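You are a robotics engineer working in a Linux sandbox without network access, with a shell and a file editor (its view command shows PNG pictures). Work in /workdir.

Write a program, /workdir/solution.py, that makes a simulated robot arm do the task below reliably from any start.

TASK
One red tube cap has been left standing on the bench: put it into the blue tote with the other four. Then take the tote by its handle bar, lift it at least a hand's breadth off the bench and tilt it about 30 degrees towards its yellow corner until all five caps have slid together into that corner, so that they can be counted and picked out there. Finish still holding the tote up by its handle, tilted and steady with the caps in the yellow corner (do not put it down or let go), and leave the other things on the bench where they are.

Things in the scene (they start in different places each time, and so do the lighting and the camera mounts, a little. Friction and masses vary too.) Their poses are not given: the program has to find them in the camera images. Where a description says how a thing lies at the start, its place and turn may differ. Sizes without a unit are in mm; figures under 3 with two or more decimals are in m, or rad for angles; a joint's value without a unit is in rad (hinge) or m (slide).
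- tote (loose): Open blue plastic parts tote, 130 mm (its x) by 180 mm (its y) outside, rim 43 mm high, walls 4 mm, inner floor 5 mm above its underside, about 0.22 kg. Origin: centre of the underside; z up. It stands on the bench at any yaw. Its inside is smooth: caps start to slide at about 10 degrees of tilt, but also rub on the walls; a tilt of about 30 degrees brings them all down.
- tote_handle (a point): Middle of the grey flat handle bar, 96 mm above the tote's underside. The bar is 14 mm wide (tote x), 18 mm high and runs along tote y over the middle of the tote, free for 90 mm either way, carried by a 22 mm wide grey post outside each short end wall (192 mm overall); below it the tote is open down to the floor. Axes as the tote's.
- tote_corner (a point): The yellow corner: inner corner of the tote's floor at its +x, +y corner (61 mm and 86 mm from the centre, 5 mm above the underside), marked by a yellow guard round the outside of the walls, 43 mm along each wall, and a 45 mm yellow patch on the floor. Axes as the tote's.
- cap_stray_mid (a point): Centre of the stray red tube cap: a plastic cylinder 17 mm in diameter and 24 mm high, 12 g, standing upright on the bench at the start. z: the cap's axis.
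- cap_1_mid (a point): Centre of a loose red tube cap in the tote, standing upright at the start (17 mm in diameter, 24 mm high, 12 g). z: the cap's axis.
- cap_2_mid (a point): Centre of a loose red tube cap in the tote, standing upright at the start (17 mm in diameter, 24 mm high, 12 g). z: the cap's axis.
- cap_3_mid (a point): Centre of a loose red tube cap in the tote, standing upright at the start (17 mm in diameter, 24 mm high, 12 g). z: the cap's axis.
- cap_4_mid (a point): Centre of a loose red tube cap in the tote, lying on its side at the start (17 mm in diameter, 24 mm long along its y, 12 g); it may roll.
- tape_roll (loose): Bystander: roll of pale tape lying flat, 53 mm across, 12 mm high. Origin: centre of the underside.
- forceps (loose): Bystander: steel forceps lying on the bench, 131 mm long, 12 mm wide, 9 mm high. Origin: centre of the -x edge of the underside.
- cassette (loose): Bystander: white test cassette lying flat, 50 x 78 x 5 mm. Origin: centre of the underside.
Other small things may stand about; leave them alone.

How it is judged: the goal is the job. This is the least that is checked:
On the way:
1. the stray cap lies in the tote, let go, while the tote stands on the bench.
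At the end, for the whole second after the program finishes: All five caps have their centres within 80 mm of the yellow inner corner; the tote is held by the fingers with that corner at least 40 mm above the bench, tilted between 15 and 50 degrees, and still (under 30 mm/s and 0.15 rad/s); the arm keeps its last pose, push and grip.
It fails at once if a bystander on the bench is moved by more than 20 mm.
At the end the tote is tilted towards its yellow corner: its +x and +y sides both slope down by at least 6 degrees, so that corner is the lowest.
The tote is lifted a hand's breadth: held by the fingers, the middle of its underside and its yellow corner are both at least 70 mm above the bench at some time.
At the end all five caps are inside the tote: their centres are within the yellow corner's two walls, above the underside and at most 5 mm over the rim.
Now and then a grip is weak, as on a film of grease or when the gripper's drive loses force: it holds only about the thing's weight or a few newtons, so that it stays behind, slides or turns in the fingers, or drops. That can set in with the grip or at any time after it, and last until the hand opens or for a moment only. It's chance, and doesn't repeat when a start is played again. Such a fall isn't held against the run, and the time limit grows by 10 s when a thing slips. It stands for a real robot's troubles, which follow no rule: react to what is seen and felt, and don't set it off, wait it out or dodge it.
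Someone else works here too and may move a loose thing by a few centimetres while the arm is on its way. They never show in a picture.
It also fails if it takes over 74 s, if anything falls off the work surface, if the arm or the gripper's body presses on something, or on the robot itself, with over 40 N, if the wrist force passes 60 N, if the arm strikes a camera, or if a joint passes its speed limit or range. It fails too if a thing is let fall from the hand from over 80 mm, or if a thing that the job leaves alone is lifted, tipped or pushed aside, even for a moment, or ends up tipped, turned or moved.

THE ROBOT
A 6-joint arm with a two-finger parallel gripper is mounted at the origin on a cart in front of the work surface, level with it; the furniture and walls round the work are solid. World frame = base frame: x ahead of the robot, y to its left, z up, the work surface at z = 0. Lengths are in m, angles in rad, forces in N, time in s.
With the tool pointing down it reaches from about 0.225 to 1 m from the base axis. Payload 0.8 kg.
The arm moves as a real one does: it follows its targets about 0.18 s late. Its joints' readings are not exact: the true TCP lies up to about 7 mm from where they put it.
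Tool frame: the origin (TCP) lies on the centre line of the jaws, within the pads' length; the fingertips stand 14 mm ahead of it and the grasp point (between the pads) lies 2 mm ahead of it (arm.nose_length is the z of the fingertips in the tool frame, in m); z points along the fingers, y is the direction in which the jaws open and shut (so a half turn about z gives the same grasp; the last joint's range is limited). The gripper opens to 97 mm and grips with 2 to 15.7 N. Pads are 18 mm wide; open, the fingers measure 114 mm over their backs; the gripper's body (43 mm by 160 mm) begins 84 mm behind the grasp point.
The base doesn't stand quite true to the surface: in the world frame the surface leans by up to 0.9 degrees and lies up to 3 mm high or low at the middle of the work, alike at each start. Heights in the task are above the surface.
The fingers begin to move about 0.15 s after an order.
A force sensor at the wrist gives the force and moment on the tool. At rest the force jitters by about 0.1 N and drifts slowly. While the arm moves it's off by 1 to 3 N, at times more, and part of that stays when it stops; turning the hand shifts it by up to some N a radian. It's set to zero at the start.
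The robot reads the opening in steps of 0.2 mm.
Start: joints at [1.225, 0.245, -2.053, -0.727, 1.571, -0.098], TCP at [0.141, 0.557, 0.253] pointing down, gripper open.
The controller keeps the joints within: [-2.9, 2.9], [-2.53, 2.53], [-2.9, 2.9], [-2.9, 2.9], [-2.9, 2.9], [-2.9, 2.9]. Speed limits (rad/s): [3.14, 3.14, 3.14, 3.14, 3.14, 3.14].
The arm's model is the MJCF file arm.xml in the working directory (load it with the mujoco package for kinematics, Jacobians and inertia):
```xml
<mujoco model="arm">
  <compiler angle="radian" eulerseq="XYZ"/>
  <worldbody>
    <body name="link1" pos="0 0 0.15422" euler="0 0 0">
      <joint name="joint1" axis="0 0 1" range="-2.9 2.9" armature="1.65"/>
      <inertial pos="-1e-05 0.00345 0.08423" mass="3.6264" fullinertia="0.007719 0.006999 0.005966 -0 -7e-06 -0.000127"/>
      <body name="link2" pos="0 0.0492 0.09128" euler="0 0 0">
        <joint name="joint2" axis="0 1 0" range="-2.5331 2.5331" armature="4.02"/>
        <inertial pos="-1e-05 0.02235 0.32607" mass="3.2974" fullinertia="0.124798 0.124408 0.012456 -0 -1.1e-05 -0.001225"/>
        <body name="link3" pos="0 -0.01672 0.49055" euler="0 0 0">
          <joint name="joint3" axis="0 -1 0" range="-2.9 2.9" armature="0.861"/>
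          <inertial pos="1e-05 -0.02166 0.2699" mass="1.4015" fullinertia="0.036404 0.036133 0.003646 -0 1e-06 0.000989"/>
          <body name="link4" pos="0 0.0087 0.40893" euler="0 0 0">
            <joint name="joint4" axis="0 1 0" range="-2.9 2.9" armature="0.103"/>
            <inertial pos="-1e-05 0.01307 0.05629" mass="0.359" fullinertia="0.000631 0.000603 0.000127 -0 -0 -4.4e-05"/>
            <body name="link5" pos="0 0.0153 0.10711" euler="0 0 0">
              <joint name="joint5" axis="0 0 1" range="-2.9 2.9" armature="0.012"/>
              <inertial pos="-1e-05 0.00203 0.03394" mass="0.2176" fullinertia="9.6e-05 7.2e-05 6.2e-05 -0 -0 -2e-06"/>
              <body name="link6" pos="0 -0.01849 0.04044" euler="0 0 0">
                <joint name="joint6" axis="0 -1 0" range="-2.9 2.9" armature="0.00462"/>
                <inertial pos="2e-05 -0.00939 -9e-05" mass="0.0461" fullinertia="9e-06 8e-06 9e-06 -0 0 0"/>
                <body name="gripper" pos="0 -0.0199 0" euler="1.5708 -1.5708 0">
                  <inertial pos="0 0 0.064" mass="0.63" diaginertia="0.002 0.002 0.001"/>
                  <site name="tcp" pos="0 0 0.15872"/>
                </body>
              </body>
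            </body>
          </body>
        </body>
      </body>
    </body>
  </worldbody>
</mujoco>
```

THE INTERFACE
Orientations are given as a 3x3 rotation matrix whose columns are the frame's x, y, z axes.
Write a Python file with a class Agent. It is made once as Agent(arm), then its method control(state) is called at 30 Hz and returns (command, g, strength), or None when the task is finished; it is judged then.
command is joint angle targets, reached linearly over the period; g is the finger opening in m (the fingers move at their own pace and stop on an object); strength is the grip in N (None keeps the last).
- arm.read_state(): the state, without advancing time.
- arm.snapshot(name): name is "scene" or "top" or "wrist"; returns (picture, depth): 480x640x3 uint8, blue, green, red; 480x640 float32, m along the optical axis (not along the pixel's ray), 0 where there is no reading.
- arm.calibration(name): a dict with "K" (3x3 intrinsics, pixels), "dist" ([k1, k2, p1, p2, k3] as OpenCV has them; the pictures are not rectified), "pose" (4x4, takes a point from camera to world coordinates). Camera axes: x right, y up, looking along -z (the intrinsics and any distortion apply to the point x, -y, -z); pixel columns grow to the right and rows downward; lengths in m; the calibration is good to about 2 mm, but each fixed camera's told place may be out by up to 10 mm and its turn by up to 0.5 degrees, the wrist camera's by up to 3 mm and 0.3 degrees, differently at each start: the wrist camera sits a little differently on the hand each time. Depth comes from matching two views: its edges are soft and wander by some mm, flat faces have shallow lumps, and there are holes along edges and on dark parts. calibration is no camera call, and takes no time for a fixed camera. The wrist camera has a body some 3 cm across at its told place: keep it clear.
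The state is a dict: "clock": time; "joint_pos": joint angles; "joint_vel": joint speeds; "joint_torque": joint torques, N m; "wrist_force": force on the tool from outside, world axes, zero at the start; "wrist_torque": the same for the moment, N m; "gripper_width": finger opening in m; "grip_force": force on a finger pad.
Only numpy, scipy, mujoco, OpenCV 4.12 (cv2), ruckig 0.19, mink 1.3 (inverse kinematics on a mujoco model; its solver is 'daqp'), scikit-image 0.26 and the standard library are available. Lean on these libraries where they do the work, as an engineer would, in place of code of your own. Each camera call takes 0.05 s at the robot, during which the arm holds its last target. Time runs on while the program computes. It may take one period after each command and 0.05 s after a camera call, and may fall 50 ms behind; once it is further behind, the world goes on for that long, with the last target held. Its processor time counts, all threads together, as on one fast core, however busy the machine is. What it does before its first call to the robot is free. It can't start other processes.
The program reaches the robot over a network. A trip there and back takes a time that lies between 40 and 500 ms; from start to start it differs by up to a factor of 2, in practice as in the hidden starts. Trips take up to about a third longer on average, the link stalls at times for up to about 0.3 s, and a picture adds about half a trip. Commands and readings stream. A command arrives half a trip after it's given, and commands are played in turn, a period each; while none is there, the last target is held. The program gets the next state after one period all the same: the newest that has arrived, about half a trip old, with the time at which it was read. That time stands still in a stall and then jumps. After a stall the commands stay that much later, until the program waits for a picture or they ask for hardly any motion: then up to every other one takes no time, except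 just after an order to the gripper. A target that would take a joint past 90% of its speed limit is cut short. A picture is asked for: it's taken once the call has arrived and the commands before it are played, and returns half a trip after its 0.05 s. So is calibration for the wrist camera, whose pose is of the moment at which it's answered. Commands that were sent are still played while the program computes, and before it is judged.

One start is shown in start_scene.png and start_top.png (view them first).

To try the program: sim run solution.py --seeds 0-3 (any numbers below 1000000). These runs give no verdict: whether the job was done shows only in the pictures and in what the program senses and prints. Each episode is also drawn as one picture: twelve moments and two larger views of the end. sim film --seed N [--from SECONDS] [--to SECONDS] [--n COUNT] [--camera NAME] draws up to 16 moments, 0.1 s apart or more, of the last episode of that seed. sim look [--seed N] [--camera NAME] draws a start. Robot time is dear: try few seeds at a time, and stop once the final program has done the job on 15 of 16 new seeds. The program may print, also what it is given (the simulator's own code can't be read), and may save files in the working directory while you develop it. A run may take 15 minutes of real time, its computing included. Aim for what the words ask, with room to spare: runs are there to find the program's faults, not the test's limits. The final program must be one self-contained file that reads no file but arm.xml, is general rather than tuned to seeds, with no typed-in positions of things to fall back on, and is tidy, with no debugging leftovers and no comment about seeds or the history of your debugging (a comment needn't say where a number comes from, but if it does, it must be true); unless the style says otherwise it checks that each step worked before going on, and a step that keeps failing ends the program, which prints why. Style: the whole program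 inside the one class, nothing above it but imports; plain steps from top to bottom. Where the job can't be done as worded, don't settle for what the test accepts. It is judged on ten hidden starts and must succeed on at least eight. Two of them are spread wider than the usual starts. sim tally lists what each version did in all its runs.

View /workdir/start_scene.png

View /workdir/start_top.png

```bash
cd /workdir; ls -la; cat arm.xml; sim --help; sim run --help; nproc; python -V
```

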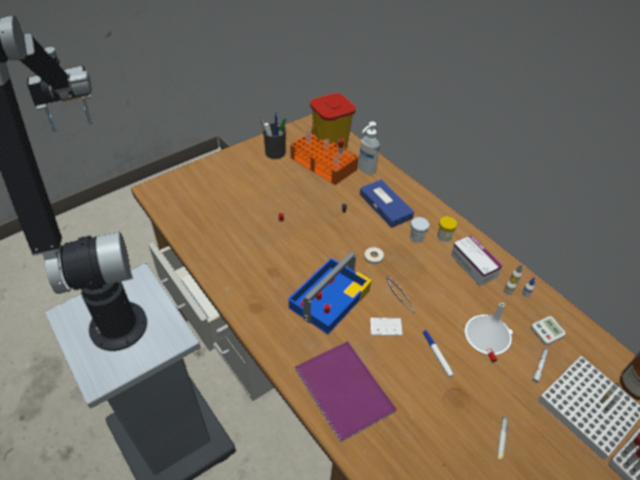

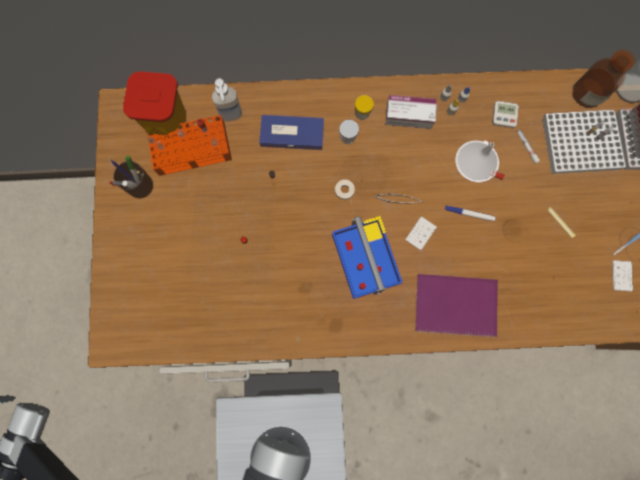

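```text
total 708
drwxr-xr-x  3 agent agent   4096 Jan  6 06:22 .
drwxr-xr-x 23 root  root    4096 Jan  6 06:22 ..
-rw-r--r--  1 agent agent   2066 Jan  1  1970 arm.xml
drwxr-xr-x  2 agent agent   4096 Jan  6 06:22 pics
-rw-r--r--  1 agent agent 405875 Jan  1  1970 start_scene.png
-rw-r--r--  1 agent agent 294933 Jan  1  1970 start_top.png
<mujoco model="arm">
  <compiler angle="radian" eulerseq="XYZ"/>
  <worldbody>
    <body name="link1" pos="0 0 0.15422" euler="0 0 0">
      <joint name="joint1" axis="0 0 1" range="-2.9 2.9" armature="1.65"/>
      <inertial pos="-1e-05 0.00345 0.08423" mass="3.6264" fullinertia="0.007719 0.006999 0.005966 -0 -7e-06 -0.000127"/>
      <body name="link2" pos="0 0.0492 0.09128" euler="0 0 0">
        <joint name="joint2" axis="0 1 0" range="-2.5331 2.5331" armature="4.02"/>
        <inertial pos="-1e-05 0.02235 0.32607" mass="3.2974" fullinertia="0.124798 0.124408 0.012456 -0 -1.1e-05 -0.001225"/>
        <body name="link3" pos="0 -0.01672 0.49055" euler="0 0 0">
          <joint name="joint3" axis="0 -1 0" range="-2.9 2.9" armature="0.861"/>
          <inertial pos="1e-05 -0.02166 0.2699" mass="1.4015" fullinertia="0.036404 0.036133 0.003646 -0 1e-06 0.000989"/>
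          <body name="link4" pos="0 0.0087 0.40893" euler="0 0 0">
            <joint name="joint4" axis="0 1 0" range="-2.9 2.9" armature="0.103"/>
            <inertial pos="-1e-05 0.01307 0.05629" mass="0.359" fullinertia="0.000631 0.000603 0.000127 -0 -0 -4.4e-05"/>
            <body name="link5" pos="0 0.0153 0.10711" euler="0 0 0">
              <joint name="joint5" axis="0 0 1" range="-2.9 2.9" armature="0.012"/>
              <inertial pos="-1e-05 0.00203 0.03394" mass="0.2176" fullinertia="9.6e-05 7.2e-05 6.2e-05 -0 -0 -2e-06"/>
              <body name="link6" pos="0 -0.01849 0.04044" euler="0 0 0">
                <joint name="joint6" axis="0 -1 0" range="-2.9 2.9" armature="0.00462"/>
                <inertial pos="2e-05 -0.00939 -9e-05" mass="0.0461" fullinertia="9e-06 8e-06 9e-06 -0 0 0"/>
                <body name="gripper" pos="0 -0.0199 0" euler="1.5708 -1.5708 0">
                  <inertial pos="0 0 0.064" mass="0.63" diaginertia="0.002 0.002 0.001"/>
                  <site name="tcp" pos="0 0 0.15872"/>
                </body>
              </body>
            </body>
          </body>
        </body>
      </body>
    </body>
  </worldbody>
</mujoco>usage: sim [-h] {run,look,film,tally} ...

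positional arguments:
  {run,look,film,tally}

options:
  -h, --help            show this help message and exit
usage: sim run [-h] [--seeds SEEDS] [--film] program

positional arguments:
  program

options:
  -h, --help     show this help message and exit
  --seeds SEEDS
  --film
4
Python 3.13.15
```

```bash
cd /workdir; sim look --help; sim film --help; for s in 1 2 3 4 5 6 7 8; do sim look --seed $s --camera top; done; ls pics
```

```text
usage: sim look [-h] [--seed SEED] [--camera CAMERA]

options:
  -h, --help       show this help message and exit
  --seed SEED
  --camera CAMERA
usage: sim film [-h] [--seed SEED] [--from START] [--to STOP] [--n N]
                [--camera CAMERA]

options:
  -h, --help       show this help message and exit
  --seed SEED
  --from START
  --to STOP
  --n N
  --camera CAMERA
picture: /workdir/pics/look_1.png
picture: /workdir/pics/look_2.png
picture: /workdir/pics/look_3.png
picture: /workdir/pics/look_4.png
picture: /workdir/pics/look_5.png
picture: /workdir/pics/look_6.png
picture: /workdir/pics/look_7.png
picture: /workdir/pics/look_8.png
look_1.png
look_2.png
look_3.png
look_4.png
look_5.png
look_6.png
look_7.png
look_8.png
```

```bash
cd /workdir; python -c "
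import cv2,numpy as np
im=[cv2.imread(f'pics/look_{i}.png') for i in range(1,9)]
print(im[0].shape)
cv2.imwrite('pics/m.png',np.vstack([np.hstack(im[i:i+2]) for i in range(0,8,2)]))"
```

View /workdir/pics/m.png

```text
(480, 640, 3)
```

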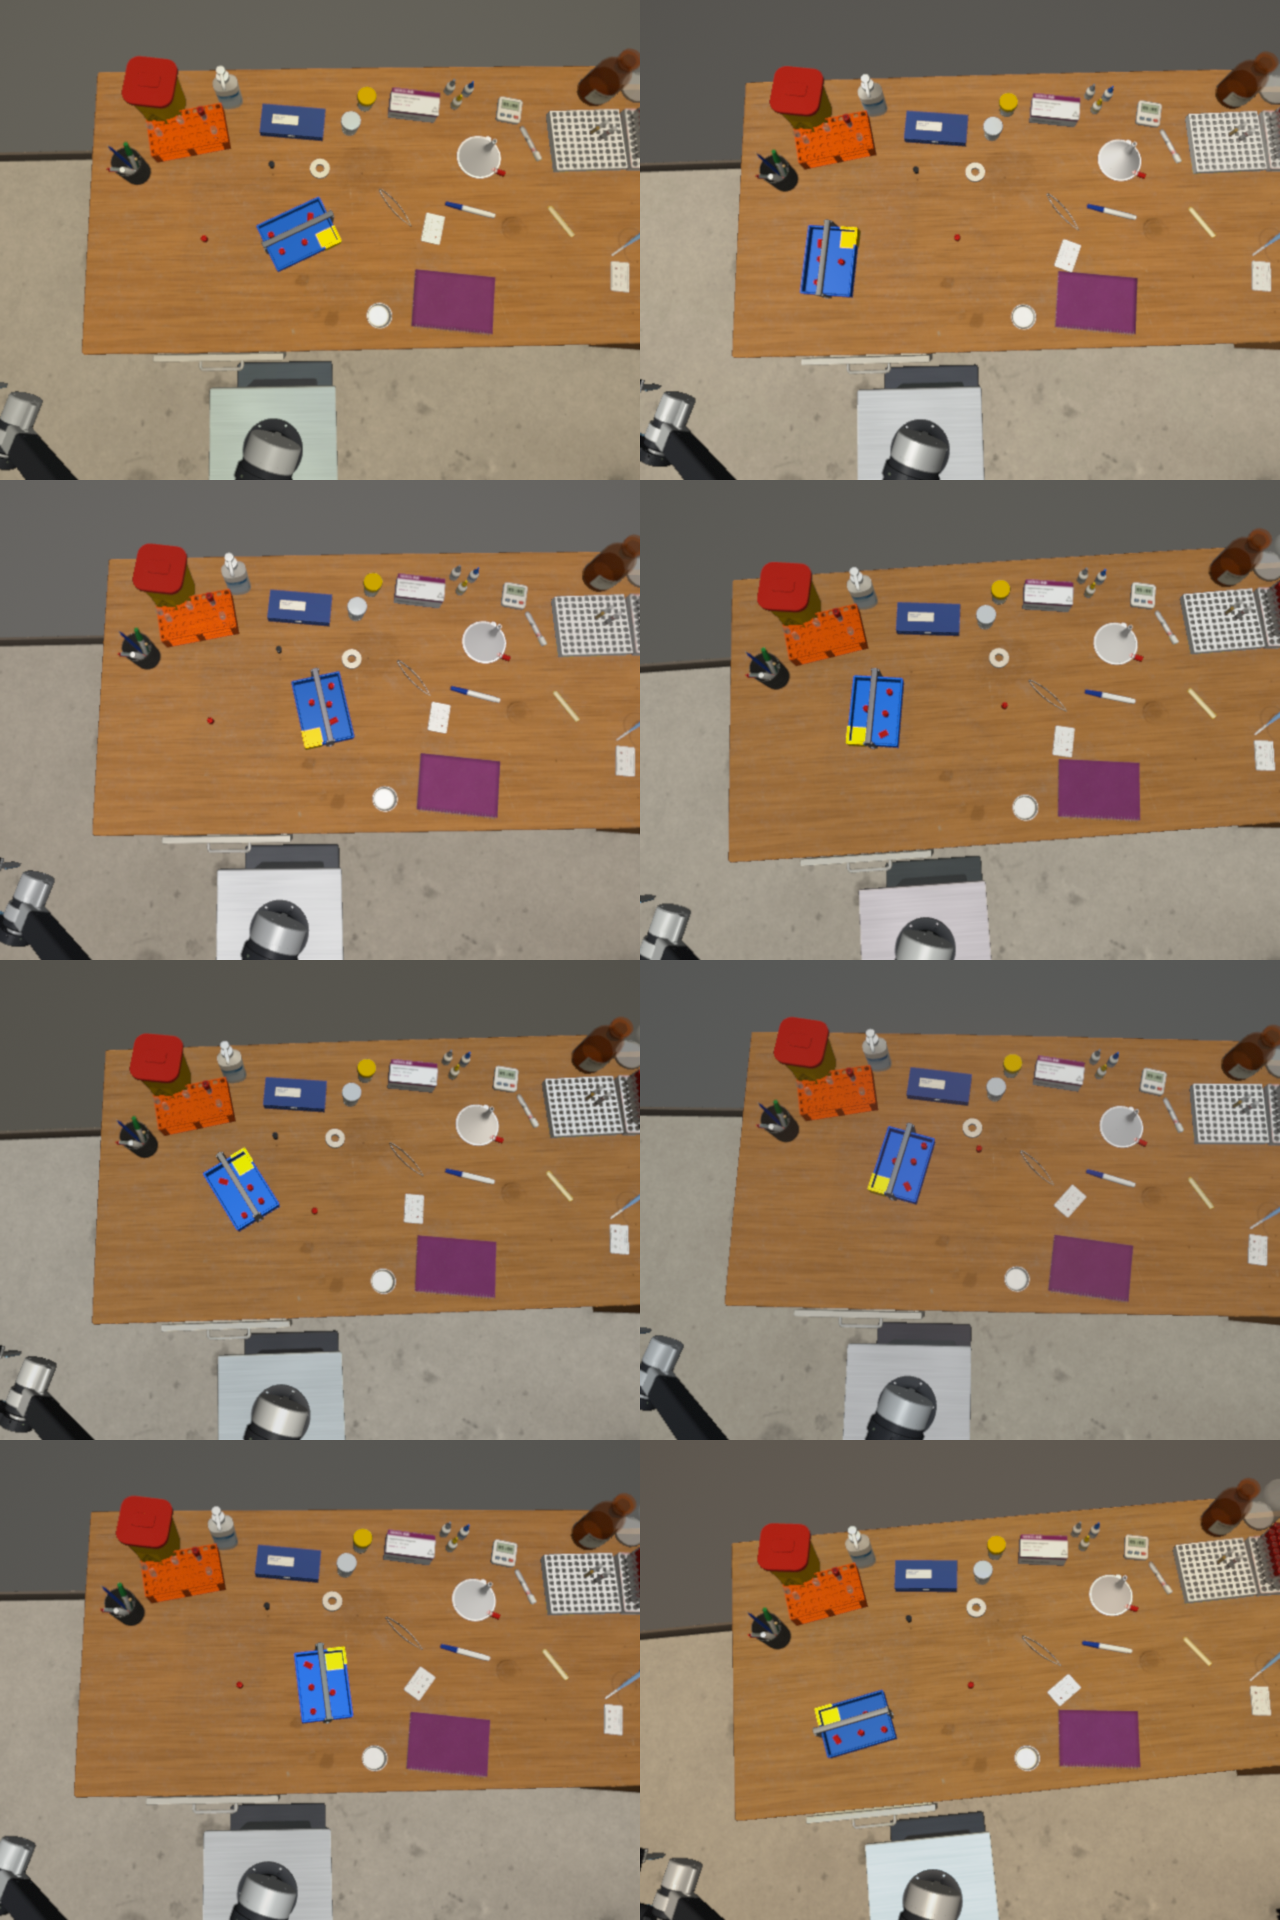

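```bash
cd /workdir; mkdir -p data; cat > probe.py <<'E'
import numpy as np, pickle, mujoco, time
class Agent:
    def __init__(s,arm):
        s.arm=arm
        s.m=mujoco.MjModel.from_xml_path('arm.xml'); s.d=mujoco.MjData(s.m)
        s.g=s.run()
    def fk(s,q):
        s.d.qpos[:]=q; mujoco.mj_kinematics(s.m,s.d); T=np.eye(4); T[:3,:3]=s.d.site_xmat[0].reshape(3,3); T[:3,3]=s.d.site_xpos[0]; return T
    def run(s):
        a=s.arm; out={}
        print([x for x in dir(a) if not x.startswith('_')], a.nose_length)
        print(s.st)
        for n in ['top','scene','wrist']:
            t=a.read_state()['clock']
            out[n]=(a.snapshot(n),a.calibration(n)); print(n,t,a.read_state()['clock'],out[n][1])
        q=np.array(s.st['joint_pos']); T=s.fk(q); print(T, np.linalg.inv(T)@out['wrist'][1]['pose'])
        q1=q.copy(); q1[0]=0
        for i in range(60):
            u=(i+1)/60; yield q+(q1-q)*(3*u*u-2*u**3),0.097,None
            if i%6==0: print(i,s.st['clock'],s.st['joint_pos'][0])
        for i in range(30):
            yield q1,0.097,None
            if i%2==0: print(i,s.st['clock'],s.st['joint_pos']-q1,s.st['wrist_force'])
        out['w2']=(a.snapshot('wrist'),a.calibration('wrist')); out['q']=a.read_state()['joint_pos']
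        print(np.linalg.inv(s.fk(out['q']))@out['w2'][1]['pose'])
        for i in range(40):
            yield q1,0.0,10
            print(i,s.st['clock'],s.st['gripper_width'],s.st['grip_force'])
        out['w3']=(a.snapshot('wrist'),a.calibration('wrist'))
        pickle.dump(out,open('data/p%d.pkl'%int(time.time()*1000),'wb'))
    def control(s,st):
        s.st=st
        return next(s.g,None)
E
sim run probe.py --seeds 0; ls data pics
```

```text
seed 0: ran (6.72 s)
  peaks (forces smoothed over 0.04 s; joint_speed as a share of its limit): {'wrist_N': 0.62, 'joint_speed': 0.29}
  printed:
    ['IKError', 'calibration', 'nose_length', 'read_state', 'snapshot'] 0.014
    {'clock': 0.0, 'joint_pos': array([ 1.22458109,  0.24579106, -2.0532011 , -0.72614613,  1.57079899,
           -0.09845384]), 'joint_vel': array([ 4.75130411e-04,  6.81003847e-05, -1.10289150e-03,  1.27730212e-03,
           -9.86442455e-04, -1.09101584e-04]), 'joint_torque': array([-1.20790138e-02, -1.37882017e+01,  8.00942253e+00, -1.51309778e+00,
           -2.87146998e-03,  7.48410755e-03]), 'wrist_force': array([0., 0., 0.]), 'wrist_torque': array([-3.26394619e-05, -4.59247656e-04,  2.77803683e-04]), 'grip_force': 0.0, 'gripper_width': 0.096489}
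    top 0.0 0.1333 {'K': array([[524.43793143,   0.        , 313.39013292],
           [  0.        , 524.43793143, 234.43034929],
           [  0.        ,   0.        ,   1.        ]]), 'dist': array([-0.03154474,  0.        ,  0.        ,  0.        ,  0.        ]), 'pose': array([[-2.71137925e-04,  9.81369559e-01, -1.92129424e-01,
             3.04210142e-01],
           [-9.99987642e-01, -1.21983149e-03, -4.81951644e-03,
            -9.41540428e-02],
           [-4.96409224e-03,  1.92125743e-01,  9.81357762e-01,
             1.37435991e+00],
           [ 0.00000000e+00,  0.00000000e+00,  0.00000000e+00,
             1.00000000e+00]])}
    scene 0.1333 0.3 {'K': array([[530.74786562,   0.        , 314.71593261],
           [  0.        , 530.74786562, 236.77396137],
           [  0.        ,   0.        ,   1.        ]]), 'dist': array([-0.1403701,  0.       ,  0.       ,  0.       ,  0.       ]), 'pose': array([[ 0.77564533,  0.47156932, -0.4195196 , -0.07042473],
           [-0.63034838,  0.54487632, -0.55296539, -0.90294293],
           [-0.03217522,  0.69334852,  0.71988373,  1.10912204],
           [ 0.        ,  0.        ,  0.        ,  1.        ]])}
    wrist 0.3 0.55 {'K': array([[368.05998825,   0.        , 320.50157073],
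           [  0.        , 368.05998825, 239.38592526],
           [  0.        ,   0.        ,   1.        ]]), 'dist': array([-0.06933507,  0.        ,  0.        ,  0.        ,  0.        ]), 'pose': array([[ 9.69574173e-01,  2.34421991e-01,  7.05141974e-02,
             1.45018237e-01],
           [-2.44795679e-01,  9.29646391e-01,  2.75377311e-01,
             6.36474503e-01],
           [-9.98771564e-04, -2.84260299e-01,  9.58746622e-01,
             3.90119710e-01],
           [ 0.00000000e+00,  0.00000000e+00,  0.00000000e+00,
             1.00000000e+00]])}
    [[ 2.45237188e-01  9.69462856e-01 -7.01610689e-04  1.40879035e-01]
     [ 9.69460965e-01 -2.45238104e-01 -1.92627762e-03  5.56966095e-01]
     [-2.03951628e-03 -2.07789268e-04 -9.99997899e-01  2.51741788e-01]
     [ 0.00000000e+00  0.00000000e+00  0.00000000e+00  1.00000000e+00]] [[ 4.57825981e-04  9.59324630e-01  2.82304877e-01  7.78131609e-02]
     [ 9.99999583e-01 -6.62238749e-04  6.28668390e-04 -1.55144421e-02]
     [ 7.90050300e-04  2.82304472e-01 -9.59324534e-01 -1.38533690e-01]
     [ 0.00000000e+00  0.00000000e+00  0.00000000e+00  1.00000000e+00]]
    0 0.5833 1.2245739635455104
    6 0.7917 1.2244223282338222
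    12 0.9833 1.194344607799401
    18 1.1833 1.1081350919566244
    24 1.3833 0.9776988631761174
    30 1.5833 0.8159522604914783
    36 1.7833 0.6374560792324383
    42 1.9833 0.456946027078581
    48 2.1833 0.2891121136562381
    54 2.3833 0.1485488292635122
    0 2.5833 [ 5.01151049e-02  2.14884790e-05 -4.87903704e-05 -3.18511300e-05
     -4.10543418e-05  9.64826535e-05] [ 0.65062046 -1.34721901  0.19550827]
    2 2.6583 [ 2.70183690e-02  1.22274249e-05 -3.15863002e-05  7.67823664e-06
     -4.80995698e-05  3.48548596e-05] [ 1.06433235 -1.42162037 -0.27784103]
    4 2.7167 [ 1.50814533e-02  2.47891116e-05 -3.47061684e-05 -4.22009161e-05
     -6.83606770e-05  5.66869818e-05] [ 1.24807031 -0.22588957 -1.34339589]
    6 2.7833 [ 7.37219807e-03  2.57628212e-05 -3.07157734e-05 -1.51139597e-05
     -2.28380646e-05  8.88011260e-05] [ 1.55496535 -1.00738805 -1.06863706]
    8 2.85 [ 3.70387866e-03  2.05713897e-05 -1.34797348e-05  2.28692575e-05
     -1.38508742e-05  5.62835609e-05] [ 0.93549815 -1.57772869  0.09371778]
    10 2.9167 [ 2.14448787e-03  3.95765316e-05 -4.78521737e-05  2.90025947e-06
     -2.32141070e-05  5.05434693e-05] [ 1.27961561 -0.9561483  -0.24825136]
    12 2.9917 [ 1.48185489e-03  3.17470231e-05 -5.25575624e-05  1.60360277e-05
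      2.52372297e-05  7.42250089e-05] [ 1.00939439 -0.99311429 -0.14271984]
    14 3.0583 [ 1.15153705e-03  4.26087060e-05 -1.73398595e-05 -8.92552942e-06
      7.08343919e-06  7.13886232e-05] [ 1.23249454 -0.7802552  -0.1522233 ]
    16 3.1167 [ 1.00473507e-03  2.59307363e-06 -6.07255299e-05 -2.82106674e-05
     -3.07469783e-05  3.70632043e-05] [ 1.33956438 -0.80790997 -0.33758224]
    18 3.1833 [ 8.14974658e-04  2.42322673e-05 -7.01900429e-05 -1.47014349e-05
     -1.23100226e-05  4.84474538e-05] [ 1.20538119 -0.93871796 -0.37036327]
    20 3.25 [ 6.64301738e-04  1.17334052e-05 -4.63162726e-05 -3.46793057e-05
     -1.51462028e-06  5.35305136e-05] [ 1.25706682 -0.94945257 -0.11680355]
    22 3.3167 [ 5.01266603e-04  1.43582568e-05 -5.47772640e-05 -2.52632080e-05
      6.84846454e-06  2.98369631e-05] [ 1.27125819 -1.043853   -0.22210364]
    24 3.3833 [ 2.81366020e-04  2.69010409e-05 -3.56299856e-05  8.80352130e-06
      6.75436118e-06  6.03655460e-05] [ 1.11462672 -0.92076001 -0.26529309]
    26 3.4583 [ 1.95168605e-04 -1.20499779e-05 -4.86439393e-05 -2.99245762e-05
     -5.04297672e-06  4.55711507e-05] [ 1.01237724 -0.81613066 -0.07537983]
    28 3.5167 [ 1.38345105e-04  1.93365249e-05 -3.46186877e-05 -4.17288441e-05
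      1.20354096e-05  3.57375949e-05] [ 0.95862164 -0.77626979 -0.19151387]
    [[ 4.81579605e-04  9.59330907e-01  2.82283509e-01  7.78271387e-02]
     [ 9.99999590e-01 -6.78517845e-04  5.99906570e-04 -1.54969503e-02]
     [ 7.67043312e-04  2.82283104e-01 -9.59330840e-01 -1.38546872e-01]
     [ 0.00000000e+00  0.00000000e+00  0.00000000e+00  1.00000000e+00]]
    0 3.8333 0.096489 0.0
    1 3.8667 0.096489 0.0
    2 3.9083 0.096489 0.0
    3 3.9333 0.096489 0.0
    4 3.9667 0.096489 0.0
    5 4.0 0.096489 0.0
    6 4.0417 0.09633800000000001 0.0
    7 4.0667 0.09482800000000001 0.0
    8 4.1083 0.0906 0.0
    9 4.1417 0.086372 0.0
    10 4.175 0.081691 0.0
    11 4.2083 0.07685900000000001 0.0
    12 4.2333 0.07323500000000001 0.0
    13 4.2667 0.068403 0.0
    14 4.3083 0.062212 0.0
    15 4.3417 0.05738000000000001 0.0
    16 4.3667 0.05360500000000001 0.0
    17 4.4083 0.047565 0.0
    18 4.4417 0.042582 0.0
    19 4.4667 0.038807 0.0
    20 4.5 0.033975000000000005 0.0
    21 4.5333 0.028992000000000004 0.0
    22 4.5667 0.024009000000000003 0.0
    23 4.6 0.019177000000000003 0.0
    24 4.6333 0.014194000000000002 0.0
    25 4.675 0.008003000000000001 0.0
    26 4.7 0.004832 0.0
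    27 4.7333 0.002416 0.0
    28 4.7667 0.001208 0.0
    29 4.8083 0.00045300000000000006 0.0
    30 4.8333 0.00045300000000000006 0.0
    31 4.8667 0.00045300000000000006 0.0
    32 4.9083 0.00045300000000000006 0.0
    33 4.9333 0.00045300000000000006 0.0
    34 4.9667 0.00045300000000000006 0.0
    35 5.0 0.00045300000000000006 0.0
    36 5.0333 0.00045300000000000006 0.0
    37 5.075 0.00045300000000000006 0.0
    38 5.1083 0.00045300000000000006 0.0
    39 5.1333 0.00045300000000000006 0.0
seed 0 drawn, picture: /workdir/pics/film_1_0.png
1 run
data:
p1799216682866.pkl

pics:
film_1_0.png
look_1.png
look_2.png
look_3.png
look_4.png
look_5.png
look_6.png
look_7.png
look_8.png
m.png
```

```bash
cd /workdir; cat > v.py <<'E'
import pickle,glob,cv2,numpy as np
o=pickle.load(open(sorted(glob.glob('data/p*.pkl'))[-1],'rb'))
rows=[]
for n in ['top','w2','w3']:
    (im,d),c=o[n]
    lo,hi=np.percentile(d[d>0],[1,70])
    dd=cv2.applyColorMap(np.clip((d-lo)/(hi-lo)*255,0,255).astype(np.uint8),cv2.COLORMAP_TURBO); dd[d==0]=0
    rows.append(np.hstack([im,dd])); print(lo,hi,d[d>0].min())
cv2.imwrite('pics/m.png',np.vstack(rows))
E
python v.py
```

View /workdir/pics/m.png

View /workdir/pics/film_1_0.png

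```text
0.8505656713247299 1.467889702320099 0.7112943
0.061812164150178435 0.4228755831718445 0.057548948
0.06184927746653557 0.42609603703022003 0.057523552
```

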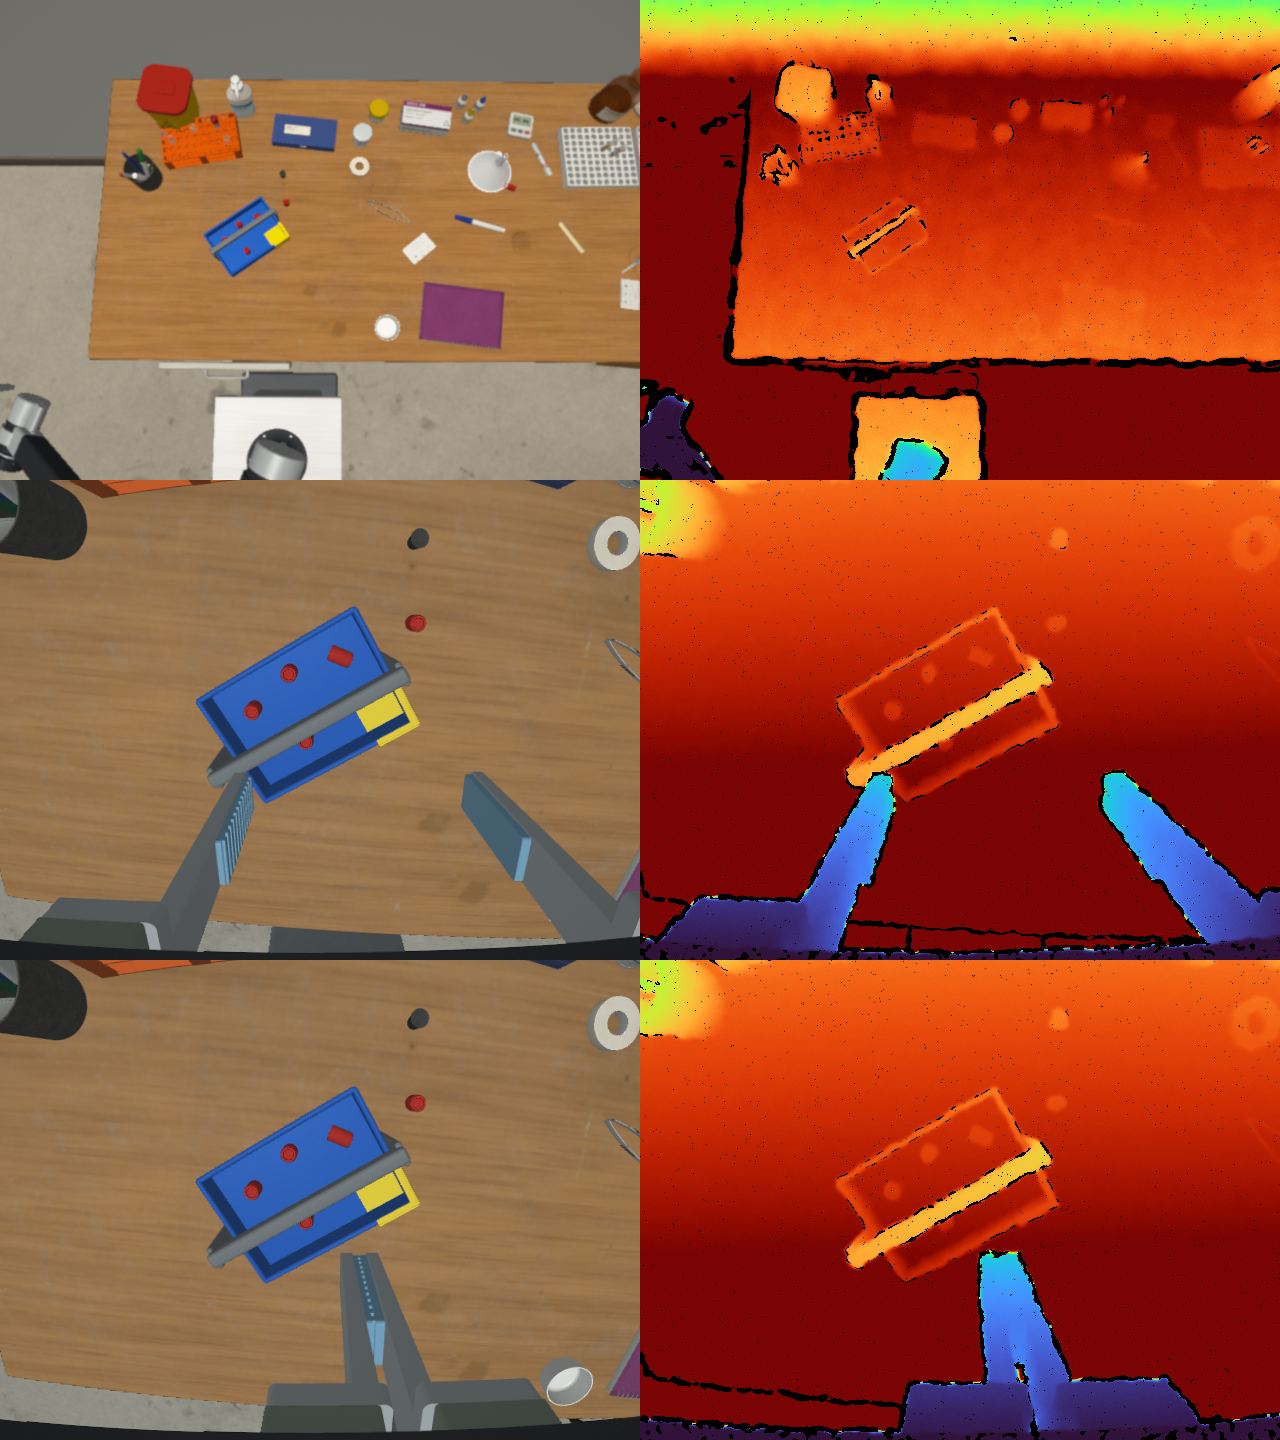

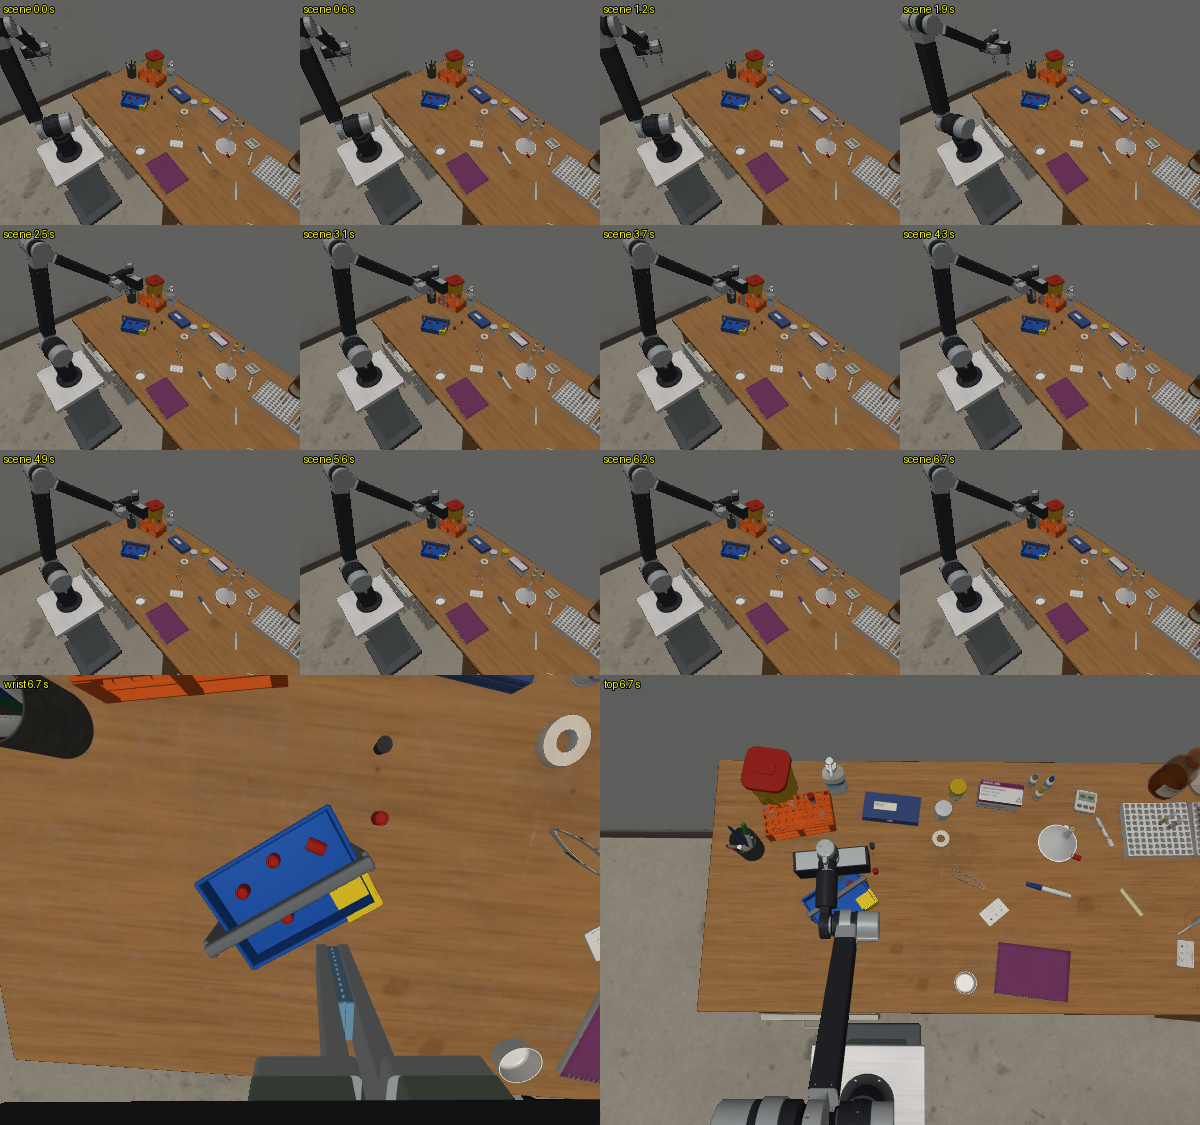

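```bash
cd /workdir; cat > v2.py <<'E'
import pickle,glob,cv2,numpy as np,mujoco
np.set_printoptions(precision=4,suppress=True)
o=pickle.load(open(sorted(glob.glob('data/p*.pkl'))[-1],'rb'))
def cloud(d,c):
    uv=np.mgrid[:480,:640][::-1].reshape(2,-1).T.astype(np.float32)
    n=cv2.undistortPoints(uv[:,None],c['K'],c['dist']).reshape(480,640,2)
    P=np.dstack([n[...,0]*d,-n[...,1]*d,-d]); return P@c['pose'][:3,:3].T+c['pose'][:3,3]
m=mujoco.MjModel.from_xml_path('arm.xml'); D=mujoco.MjData(m); D.qpos[:]=o['q']; mujoco.mj_kinematics(m,D)
R=D.site_xmat[0].reshape(3,3);p=D.site_xpos[0]
for n in ['w2','w3']:
    (im,d),c=o[n]; P=cloud(d,c); L=(P-p)@R; L=L[(d>0)&(d<0.2)]
    for z in np.arange(-0.10,0.02,0.008):
        s=L[(L[:,2]>z)&(L[:,2]<z+0.008)]
        if len(s)>10: print(n,round(z,3),np.percentile(s[:,0],[2,98]),np.percentile(s[:,1],[1,99]), np.percentile(abs(s[:,1]),1))
for n in ['top','scene','w2']:
    (im,d),c=o[n]; P=cloud(d,c); h=cv2.cvtColor(im,cv2.COLOR_BGR2HSV)
    k=(d>0)&(abs(P[...,2])<0.02)&(h[...,0]>11)&(h[...,0]<20)&(h[...,1]>90)
    A=np.c_[P[k][:,:2]-[.55,0],np.ones(k.sum())]; w=np.linalg.lstsq(A,P[k][:,2],rcond=None)[0]; print(n,w,np.std(A@w-P[k][:,2]),np.percentile(h[k],[1,50,99],axis=0))
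    for name,mk in dict(red=((h[...,0]<7)|(h[...,0]>172))&(h[...,1]>120),blue=(h[...,0]>100)&(h[...,0]<125)&(h[...,1]>110),yel=(h[...,0]>22)&(h[...,0]<35)&(h[...,1]>130)).items():
        N,lab,st,ce=cv2.connectedComponentsWithStats(mk.astype(np.uint8))
        for i in range(1,N):
            if st[i,4]>8:
                k=(lab==i)&(d>0)
                if k.any(): print('  ',name,st[i],np.median(h[k],0),np.median(P[k],0),np.percentile(P[k][:,2],90).round(4))
(im,d),c=o['top']; (im2,_),_=o['scene']
cv2.imwrite('pics/m.png',np.hstack([cv2.resize(im[130:230,450:550],None,fx=5,fy=5,interpolation=cv2.INTER_CUBIC),cv2.resize(im[170:270,200:300],None,fx=5,fy=5,interpolation=cv2.INTER_CUBIC),cv2.resize(im2[290:390,440:540],None,fx=5,fy=5,interpolation=cv2.INTER_CUBIC)]))
E
python v2.py
```

View /workdir/pics/m.png

```text
w2 -0.1 [0.0196 0.022 ] [-0.0725  0.0418] 0.01076673646601754
w2 -0.092 [0.0153 0.0214] [-0.0736  0.0435] 0.0009253831866487879
w2 -0.084 [0.0077 0.0188] [-0.0754  0.0548] 0.013364486232144443
w2 -0.076 [-0.0019  0.0173] [-0.0815  0.0586] 0.016283467862334342
w2 -0.068 [-0.0084  0.0092] [-0.0782  0.0613] 0.03676130282816051
w2 -0.06 [-0.0136  0.0091] [-0.0638  0.0628] 0.04808527799488508
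w2 -0.052 [-0.0156  0.009 ] [-0.0788  0.0661] 0.0488760031759637
w2 -0.044 [-0.0144  0.0089] [-0.0629  0.0655] 0.04644895422615251
w2 -0.036 [-0.024  0.009] [-0.0615  0.0745] 0.046190703894045594
w2 -0.028 [-0.0273  0.0089] [-0.0625  0.0723] 0.045664606424937706
w2 -0.02 [-0.0362  0.0089] [-0.0644  0.0803] 0.045591272911272136
w2 -0.012 [-0.0352  0.0089] [-0.0663  0.0741] 0.04578373699718928
w2 -0.004 [-0.0397  0.0086] [-0.0699  0.0709] 0.0458197813291131
w2 0.004 [-0.0573  0.0086] [-0.0714  0.0737] 0.04612800575497457
w2 0.012 [-0.0968  0.0072] [-0.1264  0.0992] 0.047244750051908715
w3 -0.1 [0.0195 0.022 ] [-0.0734  0.0419] 0.013000135178857402
w3 -0.092 [0.0164 0.0214] [-0.073   0.0421] 0.000816551705745406
w3 -0.084 [0.0102 0.019 ] [-0.0358  0.0317] 0.001582355336494235
w3 -0.076 [-0.0021  0.0179] [-0.0751  0.0535] 0.00032546970800822767
w3 -0.068 [-0.0085  0.0104] [-0.0481  0.0411] 0.0017972439430911822
w3 -0.06 [-0.0161  0.0094] [-0.0448  0.0411] 0.000937676387455511
w3 -0.052 [-0.0084  0.009 ] [-0.0079  0.0407] 0.00034493692933736044
w3 -0.044 [-0.0139  0.0089] [-0.0086  0.0173] 0.00018646620434312327
w3 -0.036 [-0.0201  0.009 ] [-0.0078  0.0252] 8.44097227078829e-05
w3 -0.028 [-0.027   0.0089] [-0.0074  0.0275] 0.00017465821000155196
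w3 -0.02 [-0.0213  0.0091] [-0.0074  0.0148] 0.00010993250950889863
w3 -0.012 [-0.0344  0.0089] [-0.0073  0.0146] 0.00018203273893938214
w3 -0.004 [-0.0228  0.0088] [-0.007   0.0201] 8.511161737285041e-05
w3 0.004 [-0.0605  0.0086] [-0.0066  0.085 ] 7.17952386146751e-05
w3 0.012 [-0.0999  0.0068] [-0.0664  0.1122] 0.00029464987535850803
top [-0.0015  0.0069  0.0114] 0.004261573908180745 [[ 15. 123. 151.]
 [ 15. 156. 170.]
 [ 16. 164. 180.]]
   red [ 137   64   56   51 2314] [  2. 216. 169.] [0.9068 0.2828 0.1753] 0.1802
   red [210 115   8  10  53] [  3. 197. 133.] [0.8569 0.1702 0.1024] 0.1111
   red [507 184   9   7  38] [  2.  214.5 164. ] [ 0.6994 -0.6198  0.0155] 0.0193
   red [284 199   5   7  27] [  3. 214. 162.] [ 0.6567 -0.0146  0.0228] 0.0276
   red [255 214   5   5  14] [  1. 193. 173.] [0.6144 0.0611 0.043 ] 0.0623
   red [237 222   5   6  22] [  2. 209. 166.] [0.5939 0.1072 0.0333] 0.0455
   red [244 248   6   6  21] [  2. 204. 180.] [0.5258 0.0863 0.0279] 0.0338
   blue [481  97   4   6  15] [108. 157. 112.] [ 0.9387 -0.5495  0.0435] 0.0517
   blue [ 273  115   63   36 1460] [112. 134. 131.] [ 0.8405 -0.0758  0.04  ] 0.045
   blue [124 154  19  19  67] [113. 160.  68.] [0.7451 0.3791 0.0767] 0.1003
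   blue [ 204  197   65   50 1000] [108. 205. 179.] [0.605  0.1203 0.0259] 0.0402
   blue [ 216  214   62   62 1609] [108. 202. 197.] [0.5287 0.0848 0.0217] 0.036
   blue [456 216  16   7  58] [113.  183.5 133. ] [ 0.6111 -0.4861  0.0202] 0.0256
   yel [158  93  40  35 327] [ 23. 250. 108.] [0.8608 0.2423 0.0983] 0.1286
   yel [370 100  18  19 280] [ 24. 255. 204.] [ 0.9035 -0.2626  0.0635] 0.0695
   yel [468 109   6   6  22] [ 24. 210. 140.] [ 0.9021 -0.512   0.0471] 0.0515
   yel [153 115   9   4  15] [ 23. 250. 110.] [0.8507 0.3047 0.1377] 0.1462
   yel [265 222  25  26 364] [ 27. 255. 241.] [0.5672 0.0057 0.0237] 0.0424
scene [-0.0023  0.0144  0.0056] 0.004201384839337133 [[ 15. 107. 137.]
 [ 16. 136. 159.]
 [ 17. 145. 169.]]
   red [304  87  45  27 822] [  2. 184. 157.] [0.898  0.2722 0.1733] 0.1797
   red [335 133   4   9  30] [  3. 159. 103.] [0.863  0.187  0.0906] 0.1045
   red [283 197   4   7  21] [173. 166. 131.] [0.5923 0.1136 0.0229] 0.0322
   red [265 198   3   6  16] [  3.  164.5 122.5] [0.5482 0.1489 0.022 ] 0.025
   red [298 204   5   6  21] [  3. 171. 160.] [0.6093 0.0595 0.0201] 0.0249
   red [324 211   5   7  23] [  4. 171. 139.] [ 0.6519 -0.0099  0.0158] 0.0215
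   red [269 212   3   4  10] [  1.5 171.5 151.5] [0.5202 0.0895 0.0289] 0.0341
   red [496 335   8   9  45] [  3.  176.  149.5] [ 0.6961 -0.623   0.0055] 0.0085
   blue [361 172  51  37 524] [113. 114. 134.] [ 0.8444 -0.0896  0.0347] 0.0408
   blue [ 245  190   63   39 1452] [112. 163. 168.] [0.5384 0.1021 0.0179] 0.0378
   blue [311 195   3   9  22] [113.  127.5 125. ] [0.6494 0.0516 0.0352] 0.0501
   blue [533 260   4   6  15] [109. 136. 111.] [ 0.949  -0.5411  0.0322] 0.0392
   blue [431 318   9  12  40] [116.  134.5 135.5] [ 0.6093 -0.4881  0.0071] 0.0092
   yel [309 109   7   9  21] [ 23. 188. 114.] [0.8425 0.2904 0.1393] 0.1489
   yel [327 110  18  26 159] [ 23. 192. 117.] [0.8959 0.2285 0.122 ] 0.1408
   yel [318 116  12  18  71] [ 23. 195. 118.] [0.8589 0.2413 0.1059] 0.1351
   yel [440 203  17  15 204] [ 25. 224. 189.] [ 0.8971 -0.2625  0.0573] 0.0649
   yel [288 213  20  21 242] [ 25. 193. 133.] [ 0.5481 -0.0044  0.0312] 0.0407
   yel [514 258   5   7  25] [ 25. 178. 129.] [ 0.9006 -0.5099  0.0442] 0.0476
w2 [-0.0115  0.0076 -0.0057] 0.0014826772805145605 [[ 15. 108. 136.]
 [ 16. 124. 150.]
 [ 16. 132. 160.]]
   red [406 135  20  17 273] [  1. 188. 153.] [ 0.6466 -0.0156  0.0136] 0.0154
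   red [328 166  25  21 350] [  1. 189. 155.] [0.6055 0.0559 0.0138] 0.0162
   red [281 184  17  18 235] [  1. 187. 156.] [0.5844 0.1057 0.0202] 0.0222
   red [244 221  18  18 242] [  1. 186. 146.] [0.5426 0.1404 0.0215] 0.023
   red [299 256  14  13 119] [  1. 189. 169.] [0.5116 0.0812 0.0232] 0.0536
   blue [531   0  44   8 203] [112. 121.  69.] [ 0.7957 -0.135   0.0021] 0.0117
   blue [ 0 13 12 10 39] [112.  158.5  65. ] [0.7221 0.3622 0.0577] 0.076
   blue [  196   127   193   151 12220] [109. 189. 184.] [0.5703 0.1004 0.0005] 0.0328
   blue [ 245  232  164   91 5119] [109. 193. 174.] [0.4945 0.067  0.007 ] 0.0354
   yel [377 207  43  60 628] [ 26. 184. 219.] [ 0.5514 -0.0118  0.0385] 0.0405
   yel [357 212  46  40 971] [ 27. 183. 220.] [0.548  0.0054 0.0005] 0.0049
```

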